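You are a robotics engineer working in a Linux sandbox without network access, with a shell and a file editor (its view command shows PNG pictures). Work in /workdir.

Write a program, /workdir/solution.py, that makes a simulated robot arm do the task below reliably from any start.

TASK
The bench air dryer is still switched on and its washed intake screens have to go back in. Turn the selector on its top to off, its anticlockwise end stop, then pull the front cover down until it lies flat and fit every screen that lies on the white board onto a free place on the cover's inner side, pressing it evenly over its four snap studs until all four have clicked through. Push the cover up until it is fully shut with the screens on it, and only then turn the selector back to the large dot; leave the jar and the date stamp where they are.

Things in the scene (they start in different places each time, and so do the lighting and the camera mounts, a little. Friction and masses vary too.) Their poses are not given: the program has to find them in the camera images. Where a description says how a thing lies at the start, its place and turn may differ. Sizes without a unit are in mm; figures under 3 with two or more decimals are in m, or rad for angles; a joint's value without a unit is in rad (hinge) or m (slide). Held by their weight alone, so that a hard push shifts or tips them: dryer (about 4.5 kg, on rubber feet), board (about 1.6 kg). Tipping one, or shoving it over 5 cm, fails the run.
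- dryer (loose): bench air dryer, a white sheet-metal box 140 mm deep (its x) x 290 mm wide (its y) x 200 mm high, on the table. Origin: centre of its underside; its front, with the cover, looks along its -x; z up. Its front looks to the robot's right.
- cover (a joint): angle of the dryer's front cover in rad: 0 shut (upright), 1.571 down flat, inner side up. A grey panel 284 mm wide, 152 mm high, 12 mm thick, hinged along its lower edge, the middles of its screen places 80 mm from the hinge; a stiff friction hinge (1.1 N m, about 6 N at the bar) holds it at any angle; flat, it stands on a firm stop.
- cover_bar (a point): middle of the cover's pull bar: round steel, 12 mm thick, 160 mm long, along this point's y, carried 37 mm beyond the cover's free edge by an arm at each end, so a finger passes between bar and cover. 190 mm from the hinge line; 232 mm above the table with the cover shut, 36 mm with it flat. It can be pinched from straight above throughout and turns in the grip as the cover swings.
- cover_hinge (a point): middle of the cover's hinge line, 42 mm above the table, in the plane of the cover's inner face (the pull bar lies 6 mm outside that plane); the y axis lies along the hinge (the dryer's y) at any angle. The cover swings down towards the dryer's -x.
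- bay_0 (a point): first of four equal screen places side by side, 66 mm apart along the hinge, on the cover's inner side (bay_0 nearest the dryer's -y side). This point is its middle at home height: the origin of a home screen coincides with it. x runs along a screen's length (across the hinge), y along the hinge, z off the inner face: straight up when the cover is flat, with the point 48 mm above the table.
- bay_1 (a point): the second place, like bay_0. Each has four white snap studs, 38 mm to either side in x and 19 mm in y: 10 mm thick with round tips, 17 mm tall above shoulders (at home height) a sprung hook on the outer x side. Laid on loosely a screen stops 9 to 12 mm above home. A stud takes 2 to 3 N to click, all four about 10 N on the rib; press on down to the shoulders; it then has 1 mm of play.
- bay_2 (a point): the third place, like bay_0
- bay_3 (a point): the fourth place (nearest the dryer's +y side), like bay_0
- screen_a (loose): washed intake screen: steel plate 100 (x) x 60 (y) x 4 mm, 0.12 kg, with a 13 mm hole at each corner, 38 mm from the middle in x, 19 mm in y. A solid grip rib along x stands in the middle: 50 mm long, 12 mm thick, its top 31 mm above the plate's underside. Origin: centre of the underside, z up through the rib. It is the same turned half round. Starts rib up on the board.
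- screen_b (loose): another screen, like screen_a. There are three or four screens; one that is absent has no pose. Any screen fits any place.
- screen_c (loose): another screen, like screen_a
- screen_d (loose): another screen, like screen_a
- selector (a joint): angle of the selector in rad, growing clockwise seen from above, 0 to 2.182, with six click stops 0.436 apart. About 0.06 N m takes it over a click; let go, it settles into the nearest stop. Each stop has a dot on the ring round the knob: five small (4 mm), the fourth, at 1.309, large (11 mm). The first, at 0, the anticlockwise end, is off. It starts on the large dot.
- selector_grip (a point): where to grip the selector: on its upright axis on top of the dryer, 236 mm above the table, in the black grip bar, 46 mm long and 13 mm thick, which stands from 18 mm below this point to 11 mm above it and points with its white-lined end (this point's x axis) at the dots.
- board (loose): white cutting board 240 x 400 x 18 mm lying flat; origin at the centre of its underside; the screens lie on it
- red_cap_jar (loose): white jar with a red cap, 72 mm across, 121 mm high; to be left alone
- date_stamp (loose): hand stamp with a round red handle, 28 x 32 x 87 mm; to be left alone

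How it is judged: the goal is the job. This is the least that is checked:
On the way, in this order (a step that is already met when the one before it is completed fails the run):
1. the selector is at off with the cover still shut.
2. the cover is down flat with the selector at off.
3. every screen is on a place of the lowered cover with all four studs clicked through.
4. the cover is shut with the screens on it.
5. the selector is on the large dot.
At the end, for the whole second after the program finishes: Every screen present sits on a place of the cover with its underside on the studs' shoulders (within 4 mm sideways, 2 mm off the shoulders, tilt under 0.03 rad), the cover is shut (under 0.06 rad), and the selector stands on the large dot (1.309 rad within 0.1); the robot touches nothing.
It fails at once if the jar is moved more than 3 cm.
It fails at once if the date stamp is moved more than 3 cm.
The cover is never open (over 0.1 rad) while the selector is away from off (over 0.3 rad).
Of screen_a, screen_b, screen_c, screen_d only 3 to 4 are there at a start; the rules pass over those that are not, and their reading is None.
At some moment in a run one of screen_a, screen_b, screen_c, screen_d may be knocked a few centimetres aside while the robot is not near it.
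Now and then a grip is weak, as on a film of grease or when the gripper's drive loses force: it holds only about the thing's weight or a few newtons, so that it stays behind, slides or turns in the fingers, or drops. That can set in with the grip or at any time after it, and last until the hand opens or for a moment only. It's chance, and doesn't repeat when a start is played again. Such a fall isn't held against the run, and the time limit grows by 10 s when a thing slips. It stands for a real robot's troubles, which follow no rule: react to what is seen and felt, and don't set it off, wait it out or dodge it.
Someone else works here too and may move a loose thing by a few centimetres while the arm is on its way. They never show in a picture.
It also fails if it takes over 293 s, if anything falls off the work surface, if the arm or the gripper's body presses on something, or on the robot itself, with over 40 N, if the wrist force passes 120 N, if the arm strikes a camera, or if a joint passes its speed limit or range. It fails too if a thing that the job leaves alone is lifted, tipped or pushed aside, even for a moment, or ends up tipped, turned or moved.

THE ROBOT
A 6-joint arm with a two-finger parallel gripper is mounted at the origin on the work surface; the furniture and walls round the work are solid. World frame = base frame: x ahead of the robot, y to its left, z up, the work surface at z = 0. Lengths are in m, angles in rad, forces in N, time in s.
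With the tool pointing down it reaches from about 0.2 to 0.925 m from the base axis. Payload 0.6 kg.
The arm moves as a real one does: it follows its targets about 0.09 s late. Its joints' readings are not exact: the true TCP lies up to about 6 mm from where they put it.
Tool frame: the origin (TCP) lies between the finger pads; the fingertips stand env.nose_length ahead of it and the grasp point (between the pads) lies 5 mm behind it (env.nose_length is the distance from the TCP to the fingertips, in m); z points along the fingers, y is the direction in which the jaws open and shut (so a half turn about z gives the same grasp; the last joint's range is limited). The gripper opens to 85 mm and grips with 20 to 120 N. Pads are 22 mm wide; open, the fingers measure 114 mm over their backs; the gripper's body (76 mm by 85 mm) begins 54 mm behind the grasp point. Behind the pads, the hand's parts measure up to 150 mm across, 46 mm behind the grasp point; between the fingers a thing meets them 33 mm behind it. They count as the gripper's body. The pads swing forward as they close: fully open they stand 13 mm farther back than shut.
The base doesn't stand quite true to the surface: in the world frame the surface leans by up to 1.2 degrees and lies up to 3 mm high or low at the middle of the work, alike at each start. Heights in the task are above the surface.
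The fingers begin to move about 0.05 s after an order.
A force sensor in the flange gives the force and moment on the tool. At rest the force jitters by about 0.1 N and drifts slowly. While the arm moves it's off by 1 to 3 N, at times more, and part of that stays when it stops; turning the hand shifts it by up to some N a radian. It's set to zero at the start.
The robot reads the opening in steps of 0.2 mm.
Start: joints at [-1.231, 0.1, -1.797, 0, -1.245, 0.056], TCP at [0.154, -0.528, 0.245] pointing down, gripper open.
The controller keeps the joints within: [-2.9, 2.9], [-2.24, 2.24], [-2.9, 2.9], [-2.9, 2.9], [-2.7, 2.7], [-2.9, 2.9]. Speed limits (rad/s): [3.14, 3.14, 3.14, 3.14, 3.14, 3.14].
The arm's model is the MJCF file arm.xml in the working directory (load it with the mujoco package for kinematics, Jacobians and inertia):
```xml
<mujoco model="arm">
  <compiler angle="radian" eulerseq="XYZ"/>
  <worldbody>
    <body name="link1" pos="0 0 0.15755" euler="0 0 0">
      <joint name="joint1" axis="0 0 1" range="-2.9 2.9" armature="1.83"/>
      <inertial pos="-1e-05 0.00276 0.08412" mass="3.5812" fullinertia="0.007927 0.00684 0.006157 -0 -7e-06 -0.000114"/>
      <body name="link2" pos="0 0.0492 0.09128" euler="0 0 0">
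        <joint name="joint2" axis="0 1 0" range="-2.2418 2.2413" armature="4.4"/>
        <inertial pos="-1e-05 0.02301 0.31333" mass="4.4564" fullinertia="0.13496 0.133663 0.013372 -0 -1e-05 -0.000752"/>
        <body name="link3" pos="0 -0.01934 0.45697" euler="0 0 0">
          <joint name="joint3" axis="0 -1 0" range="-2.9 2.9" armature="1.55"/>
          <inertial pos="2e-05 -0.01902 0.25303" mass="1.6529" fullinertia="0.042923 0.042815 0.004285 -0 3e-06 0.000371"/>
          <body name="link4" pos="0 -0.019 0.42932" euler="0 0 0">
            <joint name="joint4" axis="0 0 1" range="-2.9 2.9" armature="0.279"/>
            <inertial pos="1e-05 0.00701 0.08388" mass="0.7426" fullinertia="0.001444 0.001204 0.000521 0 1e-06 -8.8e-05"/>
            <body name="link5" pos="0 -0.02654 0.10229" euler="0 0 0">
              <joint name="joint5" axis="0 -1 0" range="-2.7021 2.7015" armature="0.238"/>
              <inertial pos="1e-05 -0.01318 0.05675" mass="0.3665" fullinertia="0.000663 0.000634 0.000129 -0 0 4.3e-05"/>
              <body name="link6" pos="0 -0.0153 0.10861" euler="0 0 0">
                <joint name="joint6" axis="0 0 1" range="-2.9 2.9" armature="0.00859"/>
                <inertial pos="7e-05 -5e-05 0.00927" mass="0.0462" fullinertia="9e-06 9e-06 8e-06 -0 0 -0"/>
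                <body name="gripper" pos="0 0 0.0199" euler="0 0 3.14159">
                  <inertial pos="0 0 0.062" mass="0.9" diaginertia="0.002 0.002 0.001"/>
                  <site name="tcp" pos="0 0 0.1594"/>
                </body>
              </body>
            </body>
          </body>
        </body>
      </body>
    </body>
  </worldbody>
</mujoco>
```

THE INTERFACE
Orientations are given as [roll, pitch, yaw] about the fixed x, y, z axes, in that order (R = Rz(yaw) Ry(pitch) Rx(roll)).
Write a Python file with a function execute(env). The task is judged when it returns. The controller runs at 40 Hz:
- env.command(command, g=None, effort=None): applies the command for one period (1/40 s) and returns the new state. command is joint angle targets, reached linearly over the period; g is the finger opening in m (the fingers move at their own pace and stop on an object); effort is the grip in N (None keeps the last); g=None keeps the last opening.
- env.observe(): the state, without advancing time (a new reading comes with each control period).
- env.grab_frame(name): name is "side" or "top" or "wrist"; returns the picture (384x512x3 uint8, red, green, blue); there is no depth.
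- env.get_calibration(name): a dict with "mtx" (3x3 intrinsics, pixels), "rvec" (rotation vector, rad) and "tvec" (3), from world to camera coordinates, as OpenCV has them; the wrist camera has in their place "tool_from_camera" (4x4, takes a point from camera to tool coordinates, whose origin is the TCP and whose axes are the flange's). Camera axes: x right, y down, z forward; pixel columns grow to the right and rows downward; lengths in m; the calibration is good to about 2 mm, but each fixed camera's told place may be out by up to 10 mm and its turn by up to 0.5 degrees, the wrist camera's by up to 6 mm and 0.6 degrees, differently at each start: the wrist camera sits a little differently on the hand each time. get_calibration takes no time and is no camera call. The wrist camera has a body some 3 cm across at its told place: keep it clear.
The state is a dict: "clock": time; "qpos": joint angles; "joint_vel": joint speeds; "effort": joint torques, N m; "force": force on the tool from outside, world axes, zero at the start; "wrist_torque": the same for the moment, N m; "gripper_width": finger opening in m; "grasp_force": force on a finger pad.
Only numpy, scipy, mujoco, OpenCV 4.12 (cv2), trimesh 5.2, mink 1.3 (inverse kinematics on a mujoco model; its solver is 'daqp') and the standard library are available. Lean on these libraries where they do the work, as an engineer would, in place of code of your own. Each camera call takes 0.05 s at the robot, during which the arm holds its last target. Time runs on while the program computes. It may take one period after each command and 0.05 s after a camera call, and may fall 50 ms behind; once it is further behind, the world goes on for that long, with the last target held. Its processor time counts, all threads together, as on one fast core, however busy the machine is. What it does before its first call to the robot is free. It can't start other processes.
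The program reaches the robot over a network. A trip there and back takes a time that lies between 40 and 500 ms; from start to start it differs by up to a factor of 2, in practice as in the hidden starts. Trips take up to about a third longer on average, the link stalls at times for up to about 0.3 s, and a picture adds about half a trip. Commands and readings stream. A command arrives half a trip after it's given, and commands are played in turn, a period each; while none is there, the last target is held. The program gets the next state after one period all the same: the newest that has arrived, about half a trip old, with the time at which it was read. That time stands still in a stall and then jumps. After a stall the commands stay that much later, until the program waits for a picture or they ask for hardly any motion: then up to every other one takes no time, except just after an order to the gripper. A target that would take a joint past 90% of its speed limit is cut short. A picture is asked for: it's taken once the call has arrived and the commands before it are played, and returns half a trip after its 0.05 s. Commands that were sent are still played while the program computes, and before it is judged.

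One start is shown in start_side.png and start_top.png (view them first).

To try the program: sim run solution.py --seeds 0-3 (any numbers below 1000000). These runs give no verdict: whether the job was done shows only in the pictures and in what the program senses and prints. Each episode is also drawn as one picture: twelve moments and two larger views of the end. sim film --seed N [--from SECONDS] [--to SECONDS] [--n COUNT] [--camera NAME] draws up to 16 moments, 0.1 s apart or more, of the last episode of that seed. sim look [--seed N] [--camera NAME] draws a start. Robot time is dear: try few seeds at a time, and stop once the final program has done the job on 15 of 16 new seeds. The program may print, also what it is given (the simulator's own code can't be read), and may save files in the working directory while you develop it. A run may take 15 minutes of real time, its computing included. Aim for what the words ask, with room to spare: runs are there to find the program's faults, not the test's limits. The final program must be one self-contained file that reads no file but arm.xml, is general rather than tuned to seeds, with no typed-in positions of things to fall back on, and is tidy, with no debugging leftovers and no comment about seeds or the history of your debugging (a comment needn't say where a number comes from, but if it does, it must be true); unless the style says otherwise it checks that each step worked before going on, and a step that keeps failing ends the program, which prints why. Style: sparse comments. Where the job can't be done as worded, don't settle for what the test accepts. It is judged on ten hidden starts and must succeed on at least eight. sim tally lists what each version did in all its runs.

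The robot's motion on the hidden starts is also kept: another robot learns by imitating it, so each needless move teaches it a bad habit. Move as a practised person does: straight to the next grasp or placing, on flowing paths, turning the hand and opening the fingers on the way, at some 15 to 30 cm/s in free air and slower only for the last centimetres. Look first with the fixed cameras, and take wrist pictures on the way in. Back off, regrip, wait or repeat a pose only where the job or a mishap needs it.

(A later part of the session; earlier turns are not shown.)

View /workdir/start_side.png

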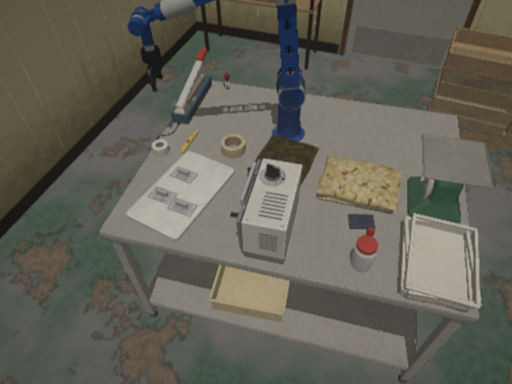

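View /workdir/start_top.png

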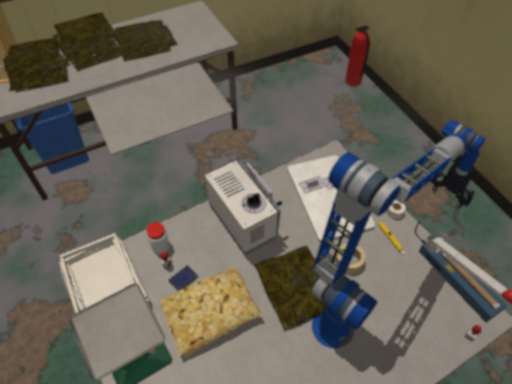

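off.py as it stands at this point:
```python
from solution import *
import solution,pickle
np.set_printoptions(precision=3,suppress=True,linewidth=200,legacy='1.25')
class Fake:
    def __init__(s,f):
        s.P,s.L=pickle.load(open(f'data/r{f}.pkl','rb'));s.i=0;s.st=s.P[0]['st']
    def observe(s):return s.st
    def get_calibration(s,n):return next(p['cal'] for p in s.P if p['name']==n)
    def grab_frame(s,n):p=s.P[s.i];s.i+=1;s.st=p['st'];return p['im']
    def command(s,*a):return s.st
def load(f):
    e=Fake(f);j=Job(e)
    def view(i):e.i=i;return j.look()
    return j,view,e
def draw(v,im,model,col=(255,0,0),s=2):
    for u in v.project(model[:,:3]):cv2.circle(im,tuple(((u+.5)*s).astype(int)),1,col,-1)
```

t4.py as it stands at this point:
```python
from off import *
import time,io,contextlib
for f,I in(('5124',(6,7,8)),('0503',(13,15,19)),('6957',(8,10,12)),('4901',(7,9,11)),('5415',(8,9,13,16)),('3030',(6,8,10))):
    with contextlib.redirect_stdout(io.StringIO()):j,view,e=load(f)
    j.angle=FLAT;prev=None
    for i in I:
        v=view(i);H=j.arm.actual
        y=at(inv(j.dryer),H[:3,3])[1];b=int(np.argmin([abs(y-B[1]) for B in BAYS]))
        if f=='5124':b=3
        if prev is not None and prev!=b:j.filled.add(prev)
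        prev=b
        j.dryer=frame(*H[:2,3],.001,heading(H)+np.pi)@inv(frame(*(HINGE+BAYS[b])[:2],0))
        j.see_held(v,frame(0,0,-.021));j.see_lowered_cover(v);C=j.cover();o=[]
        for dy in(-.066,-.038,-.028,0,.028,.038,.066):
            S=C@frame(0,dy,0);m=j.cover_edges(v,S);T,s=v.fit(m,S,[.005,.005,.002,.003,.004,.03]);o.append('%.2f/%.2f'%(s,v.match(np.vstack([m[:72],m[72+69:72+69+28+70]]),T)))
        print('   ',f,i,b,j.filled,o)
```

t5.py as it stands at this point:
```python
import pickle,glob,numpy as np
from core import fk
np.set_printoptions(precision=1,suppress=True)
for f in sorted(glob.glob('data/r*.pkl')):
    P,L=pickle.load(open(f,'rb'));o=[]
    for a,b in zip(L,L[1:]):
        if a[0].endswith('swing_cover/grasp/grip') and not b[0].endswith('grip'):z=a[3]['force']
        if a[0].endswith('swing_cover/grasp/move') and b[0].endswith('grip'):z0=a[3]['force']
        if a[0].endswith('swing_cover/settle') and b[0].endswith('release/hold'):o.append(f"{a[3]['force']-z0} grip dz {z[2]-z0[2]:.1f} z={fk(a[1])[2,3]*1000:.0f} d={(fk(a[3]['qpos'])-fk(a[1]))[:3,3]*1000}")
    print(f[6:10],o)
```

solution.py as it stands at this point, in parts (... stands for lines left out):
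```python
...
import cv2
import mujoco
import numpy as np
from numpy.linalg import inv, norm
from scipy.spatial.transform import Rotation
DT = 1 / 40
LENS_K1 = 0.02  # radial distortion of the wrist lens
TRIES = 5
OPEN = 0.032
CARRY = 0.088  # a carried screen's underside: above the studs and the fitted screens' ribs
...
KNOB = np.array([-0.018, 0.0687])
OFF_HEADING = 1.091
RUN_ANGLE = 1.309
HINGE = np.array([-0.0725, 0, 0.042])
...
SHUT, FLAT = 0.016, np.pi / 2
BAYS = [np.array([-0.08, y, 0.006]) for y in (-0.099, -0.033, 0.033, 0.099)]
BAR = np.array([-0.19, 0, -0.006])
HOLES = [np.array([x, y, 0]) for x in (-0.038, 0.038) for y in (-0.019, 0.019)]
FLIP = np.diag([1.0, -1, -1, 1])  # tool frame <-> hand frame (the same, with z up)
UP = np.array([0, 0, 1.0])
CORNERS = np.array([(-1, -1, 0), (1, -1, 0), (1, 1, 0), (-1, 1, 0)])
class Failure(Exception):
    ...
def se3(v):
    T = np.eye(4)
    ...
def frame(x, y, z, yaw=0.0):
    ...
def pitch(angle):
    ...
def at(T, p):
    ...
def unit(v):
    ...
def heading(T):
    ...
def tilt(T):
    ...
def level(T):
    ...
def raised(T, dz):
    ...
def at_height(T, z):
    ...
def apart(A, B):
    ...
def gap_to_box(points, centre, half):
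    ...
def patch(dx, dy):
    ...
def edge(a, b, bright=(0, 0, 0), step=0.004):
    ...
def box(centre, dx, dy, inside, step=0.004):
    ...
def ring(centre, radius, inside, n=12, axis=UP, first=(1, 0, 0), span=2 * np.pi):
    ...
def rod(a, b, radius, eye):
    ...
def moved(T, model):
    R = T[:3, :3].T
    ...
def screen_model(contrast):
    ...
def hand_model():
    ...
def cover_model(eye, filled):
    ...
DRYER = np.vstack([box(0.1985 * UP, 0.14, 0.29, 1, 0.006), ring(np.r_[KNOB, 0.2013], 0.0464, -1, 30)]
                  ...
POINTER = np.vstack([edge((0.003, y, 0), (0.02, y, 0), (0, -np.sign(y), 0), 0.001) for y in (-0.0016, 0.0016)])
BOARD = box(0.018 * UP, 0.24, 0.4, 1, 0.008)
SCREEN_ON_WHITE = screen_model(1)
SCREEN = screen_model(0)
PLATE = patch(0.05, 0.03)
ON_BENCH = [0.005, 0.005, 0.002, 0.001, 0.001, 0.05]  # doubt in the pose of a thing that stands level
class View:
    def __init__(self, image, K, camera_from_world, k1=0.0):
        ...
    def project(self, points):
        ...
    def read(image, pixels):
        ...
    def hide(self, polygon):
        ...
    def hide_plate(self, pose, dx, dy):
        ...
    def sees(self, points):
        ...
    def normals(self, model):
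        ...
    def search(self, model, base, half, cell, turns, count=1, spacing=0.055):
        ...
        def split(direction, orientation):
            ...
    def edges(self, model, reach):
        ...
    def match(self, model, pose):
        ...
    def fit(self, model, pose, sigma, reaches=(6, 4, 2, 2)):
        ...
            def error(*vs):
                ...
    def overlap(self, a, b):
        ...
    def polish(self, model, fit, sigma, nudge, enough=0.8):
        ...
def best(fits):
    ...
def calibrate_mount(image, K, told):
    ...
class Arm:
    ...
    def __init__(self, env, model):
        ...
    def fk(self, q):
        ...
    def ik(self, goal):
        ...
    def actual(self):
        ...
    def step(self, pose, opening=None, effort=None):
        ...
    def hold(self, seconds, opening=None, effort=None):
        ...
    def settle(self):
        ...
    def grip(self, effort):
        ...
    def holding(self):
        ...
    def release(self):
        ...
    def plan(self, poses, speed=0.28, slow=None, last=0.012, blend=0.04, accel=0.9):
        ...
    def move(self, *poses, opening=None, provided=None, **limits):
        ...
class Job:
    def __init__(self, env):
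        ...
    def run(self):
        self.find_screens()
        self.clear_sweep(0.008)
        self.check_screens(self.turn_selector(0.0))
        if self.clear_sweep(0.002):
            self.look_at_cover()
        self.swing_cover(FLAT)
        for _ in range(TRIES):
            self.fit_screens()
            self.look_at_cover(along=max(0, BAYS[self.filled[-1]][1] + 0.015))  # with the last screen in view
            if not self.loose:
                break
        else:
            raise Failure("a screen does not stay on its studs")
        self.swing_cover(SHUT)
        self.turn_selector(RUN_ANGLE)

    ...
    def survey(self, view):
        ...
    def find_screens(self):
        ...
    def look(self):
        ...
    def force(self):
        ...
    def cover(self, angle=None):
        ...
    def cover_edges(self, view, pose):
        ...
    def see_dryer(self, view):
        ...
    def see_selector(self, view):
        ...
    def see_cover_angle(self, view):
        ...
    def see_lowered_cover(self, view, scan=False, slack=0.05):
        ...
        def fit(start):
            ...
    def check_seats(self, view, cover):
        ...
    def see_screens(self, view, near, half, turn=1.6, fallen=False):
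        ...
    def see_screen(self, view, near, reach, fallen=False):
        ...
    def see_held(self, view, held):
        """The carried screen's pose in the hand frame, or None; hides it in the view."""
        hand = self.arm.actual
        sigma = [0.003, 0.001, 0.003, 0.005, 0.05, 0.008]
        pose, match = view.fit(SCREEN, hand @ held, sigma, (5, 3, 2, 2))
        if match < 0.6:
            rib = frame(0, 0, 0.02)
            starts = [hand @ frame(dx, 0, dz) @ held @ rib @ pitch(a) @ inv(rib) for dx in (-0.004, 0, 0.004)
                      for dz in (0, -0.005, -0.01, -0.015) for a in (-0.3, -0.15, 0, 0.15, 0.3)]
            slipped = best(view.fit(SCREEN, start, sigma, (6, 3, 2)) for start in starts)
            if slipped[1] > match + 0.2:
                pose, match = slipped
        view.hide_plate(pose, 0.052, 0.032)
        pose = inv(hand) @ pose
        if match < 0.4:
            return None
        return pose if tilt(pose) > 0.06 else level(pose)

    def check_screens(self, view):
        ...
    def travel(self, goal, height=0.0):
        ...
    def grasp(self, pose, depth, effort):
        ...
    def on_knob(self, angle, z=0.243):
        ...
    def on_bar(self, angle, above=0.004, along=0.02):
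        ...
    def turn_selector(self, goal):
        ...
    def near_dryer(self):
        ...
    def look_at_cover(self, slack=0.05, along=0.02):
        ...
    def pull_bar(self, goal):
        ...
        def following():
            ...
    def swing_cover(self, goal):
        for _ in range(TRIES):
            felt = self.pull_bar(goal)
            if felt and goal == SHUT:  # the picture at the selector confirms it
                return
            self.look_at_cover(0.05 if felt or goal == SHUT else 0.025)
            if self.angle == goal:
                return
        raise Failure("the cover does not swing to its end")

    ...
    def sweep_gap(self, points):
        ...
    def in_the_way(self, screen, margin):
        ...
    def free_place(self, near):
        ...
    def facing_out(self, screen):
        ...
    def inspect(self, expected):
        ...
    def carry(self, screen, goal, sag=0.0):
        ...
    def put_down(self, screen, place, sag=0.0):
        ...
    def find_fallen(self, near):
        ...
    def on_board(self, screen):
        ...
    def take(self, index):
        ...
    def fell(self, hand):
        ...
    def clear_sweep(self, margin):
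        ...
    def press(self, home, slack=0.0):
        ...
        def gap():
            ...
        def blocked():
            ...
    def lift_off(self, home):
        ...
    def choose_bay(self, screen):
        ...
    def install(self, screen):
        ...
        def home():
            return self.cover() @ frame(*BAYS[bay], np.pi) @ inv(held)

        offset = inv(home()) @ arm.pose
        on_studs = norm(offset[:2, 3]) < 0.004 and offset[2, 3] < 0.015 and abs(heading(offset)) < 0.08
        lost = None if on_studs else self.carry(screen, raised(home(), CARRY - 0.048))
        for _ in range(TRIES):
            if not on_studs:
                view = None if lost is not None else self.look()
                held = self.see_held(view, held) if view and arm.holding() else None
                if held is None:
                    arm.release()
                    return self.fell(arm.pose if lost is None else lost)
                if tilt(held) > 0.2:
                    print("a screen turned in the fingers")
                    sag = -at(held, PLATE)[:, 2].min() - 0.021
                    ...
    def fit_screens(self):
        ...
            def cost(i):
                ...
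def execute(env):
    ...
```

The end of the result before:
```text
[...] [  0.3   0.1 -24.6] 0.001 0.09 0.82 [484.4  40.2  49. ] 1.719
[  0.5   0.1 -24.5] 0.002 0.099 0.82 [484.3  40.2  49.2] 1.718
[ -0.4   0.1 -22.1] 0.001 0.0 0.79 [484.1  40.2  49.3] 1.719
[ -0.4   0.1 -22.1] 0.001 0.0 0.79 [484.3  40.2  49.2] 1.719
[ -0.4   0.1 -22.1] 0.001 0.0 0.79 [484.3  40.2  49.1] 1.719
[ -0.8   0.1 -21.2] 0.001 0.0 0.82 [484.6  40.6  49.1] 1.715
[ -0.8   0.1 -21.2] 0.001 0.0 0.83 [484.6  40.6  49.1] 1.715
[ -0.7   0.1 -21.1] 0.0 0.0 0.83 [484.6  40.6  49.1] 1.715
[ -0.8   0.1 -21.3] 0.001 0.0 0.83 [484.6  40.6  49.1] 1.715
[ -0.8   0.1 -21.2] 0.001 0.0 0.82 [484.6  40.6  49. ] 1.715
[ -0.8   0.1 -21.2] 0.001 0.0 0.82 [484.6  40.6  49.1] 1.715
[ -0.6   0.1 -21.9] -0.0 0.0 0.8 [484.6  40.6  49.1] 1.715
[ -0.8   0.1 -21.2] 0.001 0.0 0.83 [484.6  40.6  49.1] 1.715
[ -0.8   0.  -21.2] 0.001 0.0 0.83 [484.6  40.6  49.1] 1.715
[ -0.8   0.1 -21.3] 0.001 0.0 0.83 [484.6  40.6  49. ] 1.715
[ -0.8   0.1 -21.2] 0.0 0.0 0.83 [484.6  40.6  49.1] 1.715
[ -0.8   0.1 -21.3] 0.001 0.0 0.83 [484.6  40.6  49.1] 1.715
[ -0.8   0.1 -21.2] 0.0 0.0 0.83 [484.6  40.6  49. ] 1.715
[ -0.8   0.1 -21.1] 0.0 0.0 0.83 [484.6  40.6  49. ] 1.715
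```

```bash
cd /workdir && cat > t4.py <<'E'
from off import *
import glob,os
fs=sorted(glob.glob('data/r*.pkl'),key=os.path.getmtime)
rng=np.random.default_rng(0)
for f in fs:
    try:j,view,e=load(f[6:10])
    except Exception as x: print(f,x);continue
    for i,p in enumerate(e.P):
        if not p['tag'].endswith('install/look') or not .007<p['st']['gripper_width']<.018: continue
        v=view(i);hand=j.arm.actual
        def d(fit):
            h=inv(hand)@fit[0];return '%5.1f %5.1f %5.1f p%6.3f m%.2f'%(*h[:3,3]*1e3,h[0,2],fit[1])
        h0=hand@frame(0,0,-.021)
        lv=v.fit(SCREEN,h0,[.003,.001,.003,.002,.002,.008],(5,3,2,2))
        s=[.003,.001,.003,.005,.05,.008]
        fr=v.fit(SCREEN,h0,s,(5,3,2,2))
        rib = frame(0, 0, 0.02)
        starts = [hand @ frame(dx, 0, dz) @ frame(0,0,-.021) @ rib @ pitch(a) @ inv(rib) for dx in (-0.004, 0, 0.004) for dz in (0, -0.005, -0.01) for a in (-0.3, -0.15, 0, 0.15, 0.3)]
        b=best(v.fit(SCREEN,st,s,(6,3,2)) for st in starts)
        print(f[6:10],'%2d'%i,d(lv),'|',d(fr),'|',d(b))
E
python t4.py
```

```text
4901  7  -0.7   0.1 -21.3 p-0.000 m0.94 |  -0.6   0.1 -21.3 p-0.009 m0.94 |  -0.7   0.1 -21.4 p-0.009 m0.94
4901  9  -0.4   0.1 -21.3 p-0.000 m0.82 |  -0.3   0.1 -21.2 p-0.010 m0.82 |  -0.3   0.1 -21.2 p-0.010 m0.82
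4901 11  -0.5   0.1 -21.6 p-0.000 m0.82 |  -0.4   0.1 -21.5 p-0.007 m0.80 |  -0.5   0.1 -21.8 p-0.003 m0.82
4822  6   0.1   0.1 -21.0 p-0.000 m0.94 |   0.1   0.1 -21.0 p-0.005 m0.92 |   0.1   0.1 -21.1 p-0.005 m0.93
4822  8  -0.4   0.0 -21.2 p-0.000 m0.86 |  -0.3  -0.0 -21.0 p-0.008 m0.86 |  -0.5   0.0 -21.4 p 0.000 m0.89
4822 12  -0.5  -0.0 -21.6 p-0.000 m0.81 |  -0.4  -0.0 -21.5 p-0.003 m0.81 |  -0.6  -0.1 -22.0 p 0.006 m0.82
3485  9  -0.4  -0.0 -21.1 p-0.000 m0.95 |  -0.4  -0.0 -21.1 p-0.008 m0.95 |   0.1  -0.1 -22.5 p-0.062 m0.96
3485 11  -0.1  -0.0 -21.2 p-0.000 m0.93 |  -0.1  -0.0 -21.3 p-0.011 m0.92 |  -0.1  -0.0 -21.5 p-0.007 m0.94
3485 13   0.3  -0.1 -20.8 p-0.000 m0.91 |   0.4  -0.1 -20.8 p-0.011 m0.90 |   0.2  -0.0 -21.2 p-0.004 m0.91
0503  8  -0.4  -0.1 -23.9 p-0.000 m0.92 |  -0.2  -0.1 -24.3 p-0.020 m0.96 |  -0.3  -0.1 -24.5 p-0.020 m0.97
0503 10  -0.4  -0.1 -21.2 p-0.000 m0.91 |  -0.2  -0.1 -21.2 p-0.015 m0.91 |  -0.2  -0.1 -21.2 p-0.016 m0.91
0503 12   1.1  -0.0 -20.0 p-0.000 m0.94 |   1.2  -0.0 -20.1 p-0.010 m0.94 |   2.1   0.0 -21.2 p-0.082 m0.96
0503 14   0.5  -0.0 -19.3 p-0.000 m0.81 |   0.7  -0.1 -19.3 p-0.014 m0.82 |   1.4  -0.0 -20.3 p-0.081 m0.82
6208  7  -0.6   0.2 -21.6 p-0.000 m0.93 |  -0.7   0.2 -21.6 p-0.003 m0.93 |  -0.7   0.2 -21.7 p-0.003 m0.93
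6208  9  -0.2   0.2 -21.9 p-0.000 m0.78 |  -0.2   0.2 -21.9 p-0.006 m0.78 |  -0.2   0.2 -21.9 p-0.005 m0.78
6208 11  -0.4   0.1 -21.1 p-0.000 m0.85 |  -0.2   0.0 -21.1 p-0.010 m0.88 |  -0.4   0.1 -21.3 p-0.007 m0.85
6208 13  -0.5   0.1 -21.6 p-0.000 m0.80 |  -0.7   0.1 -20.8 p 0.023 m0.79 |  -0.5   0.1 -21.6 p-0.005 m0.81
2480  7  -0.7   0.1 -21.2 p-0.000 m0.91 |  -0.6   0.2 -21.2 p-0.013 m0.91 |  -0.0   0.0 -23.2 p-0.078 m0.91
2480  9  -0.7   0.1 -21.3 p-0.000 m0.93 |  -0.5   0.1 -21.4 p-0.014 m0.94 |  -0.6   0.1 -21.5 p-0.014 m0.94
2480 11  -0.7   0.1 -21.7 p-0.000 m0.92 |  -0.6   0.1 -21.7 p-0.013 m0.91 |  -0.6   0.1 -21.8 p-0.012 m0.92
2480 13  -0.6   0.0 -23.8 p-0.000 m0.88 |  -0.4   0.0 -24.1 p-0.019 m0.91 |  -0.5   0.0 -24.3 p-0.017 m0.91
3261  9  -0.4   0.0 -21.2 p-0.000 m0.93 |  -0.4  -0.0 -21.1 p-0.004 m0.93 |  -0.4   0.0 -21.2 p-0.004 m0.93
3261 11  -0.1  -0.0 -21.2 p-0.000 m0.84 |  -0.1  -0.0 -21.2 p-0.004 m0.84 |  -0.2  -0.1 -21.6 p 0.007 m0.86
3261 13  -0.3  -0.0 -21.4 p-0.000 m0.84 |  -0.2  -0.0 -21.3 p-0.007 m0.83 |  -0.5  -0.1 -22.0 p 0.008 m0.84
3261 15  -0.1  -0.0 -20.7 p-0.000 m0.78 |  -0.0  -0.0 -20.6 p-0.009 m0.78 |   0.5  -0.0 -22.6 p-0.078 m0.82
8895 10  -0.3   0.1 -21.6 p-0.000 m0.90 |  -0.3   0.1 -21.6 p-0.006 m0.91 |   0.5   0.1 -23.5 p-0.087 m0.92
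8895 12  -0.6   0.1 -21.5 p-0.000 m0.85 |  -0.5   0.1 -21.4 p-0.005 m0.84 |  -0.5   0.1 -21.4 p-0.005 m0.86
8895 14  -0.4   0.1 -21.3 p-0.000 m0.88 |  -0.4   0.1 -21.3 p-0.003 m0.90 |  -0.4   0.1 -21.3 p-0.003 m0.90
3030  8   0.2   0.1 -20.7 p-0.000 m0.86 |   0.2   0.1 -20.7 p-0.000 m0.86 |   0.9  -0.1 -23.4 p-0.086 m0.87
3030 11   0.7  -0.0 -20.8 p-0.000 m0.82 |   0.7  -0.0 -20.8 p-0.003 m0.81 |   0.8  -0.0 -20.7 p-0.005 m0.83
3030 13   0.3   0.1 -20.7 p-0.000 m0.84 |   0.3   0.1 -20.6 p-0.002 m0.83 |   0.3   0.1 -20.7 p-0.002 m0.83
6957 10  -0.3   0.2 -21.1 p-0.000 m0.76 |  -0.2   0.1 -21.2 p-0.010 m0.75 |   0.0   0.3 -23.0 p-0.057 m0.79
6957 12  -0.3   0.2 -21.1 p-0.000 m0.83 |  -0.1   0.2 -21.0 p-0.009 m0.82 |  -0.3   0.2 -21.3 p-0.006 m0.85
6957 17   1.6   0.1 -20.7 p 0.000 m0.59 |   1.4   0.0 -20.1 p 0.026 m0.57 |   2.5   0.2 -23.2 p-0.095 m0.59
7206  8  -0.7   0.0 -21.2 p-0.000 m0.97 |  -0.6   0.1 -21.4 p-0.009 m0.98 |  -0.7   0.1 -21.4 p-0.009 m0.98
7206 10  -0.6   0.1 -21.1 p-0.000 m0.90 |  -0.4   0.1 -21.1 p-0.012 m0.90 |   0.0   0.0 -22.7 p-0.069 m0.93
7206 12  -0.6   0.1 -21.1 p-0.000 m0.92 |  -0.5   0.1 -21.0 p-0.010 m0.91 |   0.2   0.0 -22.3 p-0.073 m0.93
2015  8  -0.7   0.1 -21.1 p-0.000 m0.95 |  -0.6   0.1 -21.2 p-0.013 m0.95 |  -0.8   0.1 -21.5 p-0.008 m0.97
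2015 10  -0.9   0.1 -21.2 p-0.000 m0.78 |  -0.7   0.2 -21.1 p-0.014 m0.78 |  -0.6   0.0 -22.4 p-0.042 m0.80
2015 12  -0.3   0.1 -20.7 p-0.000 m0.77 |  -0.1   0.1 -20.7 p-0.015 m0.77 |  -0.2   0.1 -20.9 p-0.014 m0.77
5415 10   1.4  -0.1 -20.2 p 0.000 m0.78 |   1.3  -0.1 -20.3 p 0.009 m0.78 |   2.8  -0.2 -20.4 p-0.088 m0.81
5415 11   1.4  -0.1 -20.2 p 0.000 m0.78 |   1.6  -0.1 -20.2 p 0.014 m0.84 |   1.5  -0.1 -20.3 p 0.018 m0.86
5415 12   1.4  -0.1 -20.3 p 0.000 m0.76 |   1.3  -0.1 -20.4 p 0.012 m0.78 |   1.2  -0.1 -20.5 p 0.016 m0.79
5415 14  -0.2  -0.0 -21.3 p-0.000 m0.75 |  -0.1  -0.0 -21.2 p-0.008 m0.77 |   0.8  -0.0 -22.2 p-0.076 m0.76
5415 16  -0.0  -0.0 -21.2 p-0.000 m0.78 |  -0.2  -0.0 -21.2 p-0.008 m0.74 |   0.3  -0.0 -22.4 p-0.078 m0.82
5124  7  -1.0   0.0 -22.0 p-0.000 m0.94 |  -0.9   0.0 -22.1 p-0.009 m0.94 |  -0.9   0.0 -22.0 p-0.003 m0.94
5124  8  -1.0   0.1 -22.3 p-0.000 m0.92 |  -1.0   0.1 -22.3 p-0.006 m0.92 |  -0.1   0.1 -23.3 p-0.083 m0.94
5124  9  -1.1   0.1 -22.4 p-0.000 m0.91 |  -1.0   0.1 -22.4 p-0.006 m0.91 |  -0.6   0.1 -24.2 p-0.064 m0.94
5124 11  -0.2   0.0 -21.4 p-0.000 m0.90 |  -0.2   0.0 -21.4 p-0.007 m0.89 |  -0.3  -0.0 -21.7 p-0.002 m0.92
5124 14  -1.4   0.0 -22.7 p-0.000 m0.95 |  -1.3   0.1 -22.6 p-0.007 m0.95 |  -1.3   0.0 -22.7 p-0.007 m0.97
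5124 16  -0.7   0.1 -21.7 p-0.000 m0.72 |  -0.6   0.1 -21.6 p-0.006 m0.74 |  -0.9   0.1 -22.2 p 0.006 m0.76
6421  9   0.0   0.0 -20.8 p 0.000 m0.83 |  -0.0   0.0 -20.7 p 0.008 m0.83 |   0.7   0.0 -23.7 p-0.086 m0.86
6421 10  -0.0   0.0 -21.0 p-0.000 m0.86 |   0.1   0.1 -21.0 p-0.006 m0.86 |   0.0   0.0 -21.2 p-0.005 m0.86
6421 12  -0.4   0.1 -22.1 p-0.000 m0.78 |  -0.4   0.1 -22.1 p-0.003 m0.78 |   0.5   0.1 -24.4 p-0.100 m0.82
6421 14  -0.9   0.1 -21.3 p-0.000 m0.83 |  -0.8   0.1 -21.2 p-0.004 m0.83 |   0.1  -0.0 -23.4 p-0.096 m0.85
```

```bash
cd /workdir && cat lg.py; python lg.py data/r6421.pkl 17 28 4 | cut -c1-190; sim film --seed 105 --camera wrist --from 17 --to 28 --n 16
```

```text
import pickle,sys,numpy as np
from core import fk
np.set_printoptions(precision=1,suppress=True,linewidth=200)
P,L=pickle.load(open(sys.argv[1],'rb'));t0,t1,k=float(sys.argv[2]),float(sys.argv[3]),int(sys.argv[4])
for tag,q,g,s in [l for l in L if t0<=l[3]['clock']<=t1][::k]:
    A,B=fk(q),fk(s['qpos']);print('%.2f'%s['clock'],tag[-22:],A[:3,3]*1000,(B-A)[:3,3]*1000,'F',s['force'],'M',np.round(s['wrist_torque']*100).astype(int),'w %.1f gf %.0f'%(s['gripper_width']*1000,s['grasp_force']))
17.01 ke/inspect/travel/move [ 569.6 -181.1  109.1] [-4.7 37.1 -0.4] F [-3.5  0.9  0.8] M [  0 -10 -12] w 31.9 gf 0
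17.10 ke/inspect/travel/move [ 571.7 -197.3  109.2] [-4.9 38.6 -0.5] F [-2.1 -1.2 -0.5] M [  0  -6 -11] w 31.9 gf 0
17.22 ke/inspect/travel/move [ 573.9 -213.5  109.4] [-4.8 36.9 -0.5] F [-1.   0.4 -0.6] M [-1 -4 -7] w 31.9 gf 0
17.31 ke/inspect/travel/move [ 576.1 -229.7  109.5] [-4.9 38.4 -0.5] F [-1.2  0.5 -0.1] M [ 0 -5 -7] w 31.9 gf 0
17.42 ke/inspect/travel/move [ 578.3 -246.   109.6] [-4.7 37.  -0.5] F [-0.2  0.5 -0.5] M [-1 -2 -5] w 31.9 gf 0
17.52 ke/inspect/travel/move [ 580.4 -262.1  109.8] [-4.7 36.9 -0.5] F [0.2 0.8 0.3] M [-1 -2 -2] w 31.9 gf 0
17.61 ke/inspect/travel/move [ 582.3 -276.3  109.2] [-4.6 36.3  0.2] F [ 0.1 -0.1  0.7] M [ 0  1 -1] w 31.9 gf 0
17.72 ke/inspect/travel/move [ 583.5 -285.1  105.3] [-3.4 27.5  4.3] F [ 0.   0.4 -0.3] M [-1  1  2] w 31.9 gf 0
17.81 ke/inspect/travel/move [ 583.8 -287.4   96.8] [-1.8 16.  12.5] F [ 0.6 -0.3 -0.1] M [-4  3  2] w 31.9 gf 0
17.84 ke/inspect/travel/move [ 583.8 -287.5   91.3] [-1.1 11.8 17.6] F [ 1.  -0.1  0.2] M [-5  3  3] w 31.9 gf 0
18.01 take/inspect/look/hold [ 583.8 -287.5   90.6] [ 0.2  0.6 10. ] F [ 0.7 -1.  -0.6] M [-3  2  5] w 31.9 gf 0
18.12 take/inspect/look/hold [ 583.8 -287.5   90.6] [0.5 0.1 5. ] F [ 1.1 -1.   0.7] M [-1  3  5] w 31.9 gf 0
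18.45 creens/take/grasp/move [ 583.9 -288.2   90. ] [-0.1  1.1  0.4] F [ 1.1 -0.7  0.2] M [1 4 5] w 31.9 gf 0
18.57 creens/take/grasp/move [ 584.1 -293.3   85.7] [-0.3  6.1  4.7] F [ 1.1 -0.9  0.2] M [0 2 5] w 31.9 gf 0
18.66 creens/take/grasp/move [ 584.4 -300.4   74.9] [-0.6 12.9 15.3] F [ 1.  -0.4  0.7] M [2 4 5] w 31.9 gf 0
18.76 creens/take/grasp/move [ 584.5 -302.3   65.5] [-0.2 11.  21.9] F [1.2 0.9 1.2] M [2 4 6] w 31.9 gf 0
18.86 creens/take/grasp/move [ 584.5 -302.3   60. ] [ 0.6  3.7 18.4] F [ 1.8 -0.1  0.8] M [-4  3  4] w 31.9 gf 0
18.96 creens/take/grasp/move [ 584.5 -302.3   54.8] [ 0.  -0.  12.2] F [ 1.2 -0.9 -0.3] M [-4  3  7] w 31.9 gf 0
19.07 creens/take/grasp/move [ 584.5 -302.3   49.5] [-0.3 -0.4 10.4] F [ 1.1  0.3 -0.2] M [1 2 4] w 31.9 gf 0
19.17 creens/take/grasp/move [ 584.5 -302.3   44.7] [-0.  -0.5 10.7] F [ 1.  -1.3 -0.2] M [1 3 6] w 31.9 gf 0
19.27 creens/take/grasp/move [ 584.5 -302.3   42.5] [ 0.  -0.5  7.9] F [ 0.9 -0.2  0. ] M [-1  4  6] w 31.9 gf 0
19.37 creens/take/grasp/grip [ 584.5 -302.3   42.4] [-0.1 -0.5  3.1] F [ 1.8 -0.5 -0.5] M [0 4 7] w 31.9 gf 0
19.47 creens/take/grasp/grip [ 584.5 -302.3   42.4] [-0.4 -0.3  0.1] F [ 1.  -0.9 -0.2] M [0 4 6] w 31.9 gf 0
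19.56 creens/take/grasp/grip [ 584.5 -302.3   42.4] [-0.3 -0.2 -0.2] F [ 1.1 -0.8  0.6] M [0 3 5] w 21.1 gf 0
19.67 ens/install/carry/move [ 584.5 -302.3   42.6] [ 0.  -0.2 -0.1] F [ 0.3 -1.   1. ] M [4 5 5] w 10.6 gf 62
19.77 ens/install/carry/move [ 584.5 -302.3   45.7] [ 0.  -0.2 -3.3] F [ 0.4 -1.3  2. ] M [-2 -1  4] w 10.6 gf 62
19.86 ens/install/carry/move [ 584.5 -302.3   56.8] [  0.1  -0.2 -14.4] F [ 0.3 -1.2  1.9] M [-1 -2  5] w 10.6 gf 62
19.97 ens/install/carry/move [ 584.5 -302.3   76.6] [ -0.7   0.2 -33. ] F [ 1.4 -0.3 -2. ] M [ 2 -4  5] w 11.8 gf 8
19.99 ens/install/carry/move [ 584.4 -301.5   97.1] [ -0.9  -0.4 -52.4] F [ 1.5  0.3 -1.6] M [ 0 -2  5] w 11.8 gf 7
20.16 ens/install/carry/move [ 583.1 -294.4  109.2] [  0.6  -7.6 -42.3] F [ 0.6 -0.7  1.5] M [4 4 5] w 9.4 gf 0
20.27 ens/install/carry/move [ 581.8 -286.7  113.1] [  3.  -15.7 -34.1] F [ 1.1 -1.3 -0.9] M [3 1 4] w 0.0 gf 0
20.36 s/install/release/hold [ 581.8 -286.7  113.1] [  2.  -14.5 -17.7] F [ 0.9 -1.8  0.5] M [-2  3  5] w 0.0 gf 0
20.47 s/install/release/hold [ 581.8 -286.7  113.1] [ 2.7 -8.3 -2.1] F [ 1.7 -0.1  1. ] M [1 0 6] w 0.0 gf 0
20.55 ke/inspect/travel/move [ 581.8 -286.7  113.5] [ 1.5 -1.6  1.4] F [ 1.4  0.1 -0.3] M [13  2  7] w 1.4 gf 0
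20.67 ke/inspect/travel/move [ 581.8 -286.7  118.2] [ 0.5  0.6 -4. ] F [ 1.1 -1.  -0.4] M [4 4 7] w 18.2 gf 0
20.76 ke/inspect/travel/move [ 582.  -288.   129.2] [  0.1   2.  -15.6] F [ 1.4 -1.2 -0.4] M [3 2 7] w 31.2 gf 0
20.86 ke/inspect/travel/move [ 583.3 -295.1  134.7] [ -1.5   9.2 -21.4] F [ 1.7 -1.   0.2] M [2 2 8] w 31.9 gf 0
20.96 ke/inspect/travel/move [ 584.5 -301.4  135. ] [ -3.7  15.7 -18.9] F [ 1.6 -0.4 -2. ] M [4 3 6] w 31.9 gf 0
21.07 ke/inspect/travel/move [ 584.7 -302.4  135. ] [-3.2 14.6 -7.4] F [ 0.5  0.6 -0.2] M [6 2 4] w 31.9 gf 0
21.16 take/inspect/look/hold [ 584.7 -302.4  135. ] [-0.6  7.9  0.5] F [ 1.5 -1.1  0.9] M [3 1 5] w 31.9 gf 0
21.84 creens/take/grasp/move [ 584.6 -302.4  134.5] [-0.  -0.4  0.6] F [ 1.3 -0.1  0.4] M [0 3 6] w 31.9 gf 0
21.94 creens/take/grasp/move [ 584.5 -302.3  129.8] [ 0.2 -0.3  5.3] F [ 1.  -0.3  0.4] M [0 4 5] w 31.9 gf 0
22.05 creens/take/grasp/move [ 584.2 -302.1  116.4] [ 0.4 -0.3 18.3] F [ 1.2 -0.4  0.2] M [0 4 6] w 31.9 gf 0
22.15 creens/take/grasp/move [ 583.7 -301.9   95.1] [ 1.2 -0.6 36.3] F [ 1.7 -0.5  1.2] M [-1  4  7] w 31.9 gf 0
22.24 creens/take/grasp/move [ 583.3 -301.7   75.7] [ 1.7 -0.8 46.3] F [ 1.8 -1.1  1.9] M [-2  4  6] w 31.9 gf 0
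22.35 creens/take/grasp/move [ 583.2 -301.7   65. ] [ 1.1 -0.4 35.7] F [ 0.7 -0.7 -0.1] M [0 3 6] w 31.9 gf 0
22.45 creens/take/grasp/move [ 583.2 -301.7   59.2] [-0.5  0.3 19.7] F [ 0.5 -0.4 -1.2] M [1 3 6] w 31.9 gf 0
22.54 creens/take/grasp/move [ 583.2 -301.7   54. ] [-1.2  0.7 12. ] F [ 1.6  0.3 -0.2] M [-1  5  6] w 31.9 gf 0
22.65 creens/take/grasp/move [ 583.2 -301.7   48.8] [-0.5  0.3 10.7] F [ 0.8 -0.1  0.1] M [-3  3  3] w 31.9 gf 0
22.67 creens/take/grasp/move [ 583.2 -301.7   43.8] [-0.3  0.2 15.1] F [ 0.9 -0.5  0.6] M [-1  3  4] w 31.9 gf 0
22.67 creens/take/grasp/move [ 583.2 -301.7   41.2] [-0.3  0.2 17.6] F [ 0.9 -0.5  0.6] M [-1  3  4] w 31.9 gf 0
22.95 creens/take/grasp/grip [ 583.2 -301.7   41. ] [-0.1  0.1  9.1] F [ 0.2 -0.1  0.3] M [0 2 4] w 31.9 gf 0
23.04 creens/take/grasp/grip [ 583.2 -301.7   41. ] [ 0.4 -0.1  8.4] F [ 0.9 -0.8  0.8] M [0 2 4] w 31.9 gf 0
23.14 creens/take/grasp/grip [ 583.2 -301.7   41. ] [ 0.5 -0.1  4. ] F [ 1.4 -0.2  0.4] M [-1  2  6] w 31.9 gf 0
23.25 creens/take/grasp/grip [ 583.2 -301.7   41. ] [-0.2  0.2  0. ] F [ 1.4 -0.4 -0.3] M [1 5 6] w 31.4 gf 0
23.35 creens/take/grasp/grip [ 583.2 -301.7   41. ] [-0.2  0.2 -0.4] F [1.1 0.1 0.4] M [-1  5  6] w 17.5 gf 0
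23.45 ens/install/carry/move [ 583.2 -301.7   41.4] [ 0.   0.1 -0.7] F [ 0.4 -0.7  2.8] M [-5  2  5] w 10.8 gf 62
23.55 ens/install/carry/move [ 583.2 -301.7   46.1] [ 0.   0.1 -5.4] F [ 0.9 -0.2  2.5] M [ 0 -2  5] w 10.8 gf 62
23.65 ens/install/carry/move [ 583.2 -301.7   59.5] [  0.    0.1 -18.8] F [ 1.7 -0.5  0.7] M [  4 -11   5] w 11.3 gf 46
23.74 ens/install/carry/move [ 583.2 -301.7   80.7] [ -0.    0.1 -40.1] F [ 1.2 -0.6  0. ] M [2 1 5] w 12.0 gf 4
23.84 ens/install/carry/move [ 583.  -300.3   99.7] [ -0.   -1.2 -58.5] F [ 1.2 -0.7 -0.6] M [ 0 -9  4] w 12.0 gf 3
23.94 ens/install/carry/move [ 581.6 -291.9  110.2] [  0.4  -9.1 -63.6] F [ 1.8 -1.  -1.5] M [ 3 -5  7] w 12.0 gf 3
24.05 ens/install/carry/move [ 578.7 -275.   112.6] [  3.2 -26.  -48.9] F [-0.1 -0.3 -1.1] M [2 9 8] w 12.0 gf 1
24.14 ens/install/carry/move [ 575.  -253.3  112.4] [  7.8 -48.1 -28. ] F [ 0.5 -0.5  0.8] M [2 1 4] w 0.5 gf 0
24.25 s/install/release/hold [ 574.2 -248.8  112.3] [  9.1 -50.3  -7.9] F [ 1.8 -1.6  1.1] M [-4  3  6] w 0.0 gf 0
24.35 s/install/release/hold [ 574.2 -248.8  112.3] [  7.9 -40.1   0.8] F [ 2.4 -2.2  1. ] M [-4  0  6] w 0.0 gf 0
24.44 s/install/release/hold [ 574.2 -248.8  112.3] [  4.  -22.4   1. ] F [ 1.  -2.1 -0.3] M [0 3 6] w 0.0 gf 0
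24.54 ke/inspect/travel/move [ 574.2 -248.8  114.2] [-0.3 -2.7 -2.2] F [ 1.2  2.2 -0.5] M [13  6  7] w 0.0 gf 0
24.65 ke/inspect/travel/move [ 574.3 -249.1  122.4] [ -0.3   2.1 -10.1] F [ 1.1 -0.4  0.1] M [2 1 5] w 14.6 gf 0
24.74 ke/inspect/travel/move [ 575.2 -254.9  131.2] [ -0.8   7.5 -18.7] F [ 1.  -0.5  0.4] M [1 1 5] w 28.3 gf 0
24.85 ke/inspect/travel/move [ 577.8 -271.6  134.7] [ -3.4  23.4 -22. ] F [ 1.1 -0.3 -0.1] M [1 2 5] w 31.9 gf 0
24.94 ke/inspect/travel/move [ 580.6 -289.5  135. ] [ -6.8  41.  -20.5] F [ 1.4 -0.5 -1.4] M [4 2 7] w 31.9 gf 0
25.04 ke/inspect/travel/move [ 582.2 -299.   135. ] [ -8.5  49.4 -12.2] F [ 0.6 -0.1  0.4] M [6 3 3] w 31.9 gf 0
25.15 ke/inspect/travel/move [ 582.5 -301.2  135. ] [-6.1 42.4 -1.7] F [0.4 0.3 0.3] M [8 2 3] w 31.9 gf 0
25.25 take/inspect/look/hold [ 582.5 -301.3  135. ] [-2.6 24.4  2.1] F [ 1.1 -1.1 -0.4] M [0 2 4] w 31.9 gf 0
26.00 creens/take/grasp/move [ 582.5 -301.3  134.8] [-0.1  0.  -0. ] F [ 1.1 -0.5 -0.1] M [1 1 4] w 31.9 gf 0
26.09 creens/take/grasp/move [ 582.5 -301.3  131.7] [-0.   0.1  3.2] F [ 1.1 -0.9 -0.2] M [2 2 6] w 31.9 gf 0
26.19 creens/take/grasp/move [ 582.4 -301.3  120.6] [ 0.1  0.1 14.3] F [ 0.8 -0.7 -0.1] M [3 2 5] w 31.9 gf 0
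26.29 creens/take/grasp/move [ 582.2 -301.3  100.8] [ 1.  -0.2 33. ] F [ 0.8 -0.8  1.5] M [1 2 5] w 31.9 gf 0
26.39 creens/take/grasp/move [ 582.  -301.4   80.2] [ 1.7 -0.3 45.3] F [ 1.  -0.9  0.8] M [0 4 7] w 31.9 gf 0
26.49 creens/take/grasp/move [ 581.9 -301.4   67.8] [ 1.2 -0.  39.9] F [ 1.5 -0.5  0.7] M [2 3 5] w 31.9 gf 0
26.59 creens/take/grasp/move [ 581.9 -301.4   61.6] [ 0.2  0.4 24.6] F [ 1.3 -1.1 -0.2] M [0 4 6] w 31.9 gf 0
26.70 creens/take/grasp/move [ 581.9 -301.4   56.4] [-0.9  1.  12.3] F [-0.1 -0.5 -0.5] M [2 3 5] w 31.9 gf 0
26.79 creens/take/grasp/move [ 581.9 -301.4   51.1] [-0.5  0.8 10.9] F [ 1.  -0.3  0.5] M [0 5 5] w 31.9 gf 0
26.90 creens/take/grasp/move [ 581.9 -301.4   46. ] [ 0.5  0.3 11.7] F [1.  0.2 0.2] M [-1  1  3] w 31.9 gf 0
26.99 creens/take/grasp/move [ 581.9 -301.4   42.7] [ 0.7  0.2 10.8] F [ 1.2 -0.8  0.3] M [1 3 5] w 31.9 gf 0
27.10 creens/take/grasp/grip [ 581.9 -301.4   42.1] [0.4 0.2 5.5] F [ 0.6 -0.4 -0.3] M [1 2 5] w 31.9 gf 0
27.20 creens/take/grasp/grip [ 581.9 -301.4   42.1] [0.  0.2 1.2] F [ 1.1 -0.2 -0.2] M [-1  4  6] w 31.9 gf 0
27.30 creens/take/grasp/grip [ 581.9 -301.4   42.1] [-0.2  0.2 -0.2] F [ 1.1 -0.1  0.3] M [-2  4  5] w 28.6 gf 0
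27.39 creens/take/grasp/grip [ 581.9 -301.4   42.1] [-0.1  0.1 -0.2] F [ 1.1 -0.7  0.2] M [0 3 5] w 14.9 gf 0
27.49 ens/install/carry/move [ 581.9 -301.4   43.1] [ 0.1 -0.  -0.9] F [ 0.9 -0.2  1.6] M [ 1 -5  5] w 10.8 gf 62
27.60 ens/install/carry/move [ 581.9 -301.4   49.8] [ 0.1 -0.1 -7.6] F [ 0.7 -0.   2.1] M [ 3 -4  4] w 10.8 gf 62
27.70 ens/install/carry/move [ 581.9 -301.4   65.5] [  0.1  -0.  -23.3] F [ 1.6 -0.3  0.1] M [ -2 -11   4] w 10.8 gf 62
27.80 ens/install/carry/move [ 581.9 -301.3   87. ] [ -1.1   0.5 -42.8] F [ 1.1  0.  -1.9] M [-1  5  4] w 10.8 gf 62
27.89 ens/install/carry/move [ 581.4 -298.6  103.5] [ -1.5  -1.9 -50. ] F [ 0.7 -0.8 -2.6] M [3 4 6] w 10.8 gf 62
28.00 ens/install/carry/move [ 579.6 -287.5  111.5] [  1.2 -13.4 -36.2] F [ 0.5 -0.3 -2.2] M [2 0 4] w 10.8 gf 62
picture: /workdir/pics/part_12_105.png
```

```bash
cd /workdir && cp solution.py v14.py && python - <<'E'
s=open('solution.py').read()
a=s.index("        hand = self.arm.actual\n        sigma = [0.003, 0.001, 0.003, 0.005, 0.05, 0.008]")
b=s.index("        view.hide_plate(pose, 0.052, 0.032)")
s=s[:a]+'''        hand, rib = self.arm.actual, frame(0, 0, 0.02)

        # A slight tilt hardly shows from here, so a slip or a turn must fit clearly better to be believed.
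        def fit(dx=0.0, dz=0.0, turn=0.0):
            start = hand @ frame(dx, 0, dz) @ level(held) @ rib @ pitch(turn) @ inv(rib)
            sigma = [0.003, 0.001, 0.003, 0.002, 0.05 if turn else 0.002, 0.008]
            pose, match = view.fit(SCREEN, start, sigma, (5, 3, 2, 2))
            return pose, match - (0.2 if turn else 0.1 if dx or dz else 0), match

        fits = [fit()]
        if fits[0][1] < 0.65:
            fits += [fit(dx, dz, turn) for dx in (-0.004, 0, 0.004) for dz in (0, -0.005, -0.01, -0.015)
                     for turn in (-0.3, -0.15, 0, 0.15, 0.3)]
        pose, _, match = best(fits)
'''+s[b:]
s=s.replace('''        for _ in range(TRIES):
            if not on_studs:
                view = None''','''        for attempt in range(TRIES):
            if not on_studs:
                view = None''')
s=s.replace('''                if tilt(held) > 0.2:
                    print("a screen turned in the fingers")
''','''                if tilt(held) > 0.2 or attempt >= 3:
                    print("a screen is laid down to be gripped afresh")
''')
open('solution.py','w').write(s)
E
cat > t5.py <<'E'
from off import *
import glob,os,time
fs=sorted(glob.glob('data/r*.pkl'),key=os.path.getmtime)
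rng=np.random.default_rng(0)
worst=[]
for f in fs:
    j,view,e=load(f[6:10])
    for i,p in enumerate(e.P):
        if not p['tag'].endswith('install/look') or not .007<p['st']['gripper_width']<.018: continue
        hs=[];t=time.process_time()
        for k in range(6):
            h0=frame(*rng.normal(0,[.0015,.0002,.002])*(k>0))@frame(0,0,-.021)
            h=j.see_held(view(i),h0);hs.append([*h[:3,3]*1e3,tilt(h)])
        hs=np.array(hs);sp=np.ptp(hs,axis=0)
        if sp[:3].max()>.4 or hs[:,3].max()>0.01: print(f,i,hs[0],sp,(time.process_time()-t)/6)
        worst.append(sp)
print(len(worst),np.max(worst,0))
E
python t5.py; sed -n '/def install/,/def fit_screens/p' solution.py
```

```text
data/r2480.pkl 11 [ -0.731   0.123 -21.659   0.   ] [0.099 0.035 0.424 0.   ] 0.20605164383333316
data/r3261.pkl 15 [ -0.09   -0.009 -20.685   0.   ] [0.625 0.691 3.39  0.   ] 0.014848454166666691
data/r3030.pkl 8 [  0.229   0.088 -20.729   0.   ] [0.842 0.017 0.064 0.   ] 0.015319438333333343
data/r6957.pkl 17 [  1.595   0.051 -20.665   0.   ] [0.185 0.042 0.822 0.   ] 0.3357718683333332
data/r5415.pkl 16 [ -0.048  -0.023 -21.178   0.   ] [0.443 0.007 0.205 0.   ] 0.01703849216666657
55 [0.842 0.691 3.39  0.   ]
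    def install(self, screen):
        """Take the gripped screen to a free bay and press it home; gives its pose if it ends up loose."""
        arm, held = self.arm, frame(0, 0, -0.021)
        bay = self.choose_bay(screen)

        def home():
            return self.cover() @ frame(*BAYS[bay], np.pi) @ inv(held)

        offset = inv(home()) @ arm.pose
        on_studs = norm(offset[:2, 3]) < 0.004 and offset[2, 3] < 0.015 and abs(heading(offset)) < 0.08
        lost = None if on_studs else self.carry(screen, raised(home(), CARRY - 0.048))
        for attempt in range(TRIES):
            if not on_studs:
                view = None if lost is not None else self.look()
                held = self.see_held(view, held) if view and arm.holding() else None
                if held is None:
                    arm.release()
                    return self.fell(arm.pose if lost is None else lost)
                if tilt(held) > 0.2 or attempt >= 3:
                    print("a screen is laid down to be gripped afresh")
                    sag = -at(held, PLATE)[:, 2].min() - 0.021
                    return self.put_down(arm.pose @ held, self.free_place(arm.pose), sag)
                before = home()
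                self.see_lowered_cover(view)
            if on_studs or apart(home(), before) < 0.015:
                if self.press(home(), max(0, -0.021 - held[2, 3])):
                    arm.move(raised(arm.pose, 0.0005 + (arm.actual - arm.pose)[2, 3]))
                    arm.release()
                    self.filled.append(bay)
                    return None
                print("a screen did not go home")
                on_studs = not self.lift_off(home())
                if on_studs:
                    continue
            hover = raised(home(), CARRY - 0.048)
            lost = arm.move(at_height(arm.pose, hover[2, 3]), hover, provided=arm.holding, blend=0.01)
        raise Failure("a screen does not go onto its studs")

    def fit_screens(self):
```

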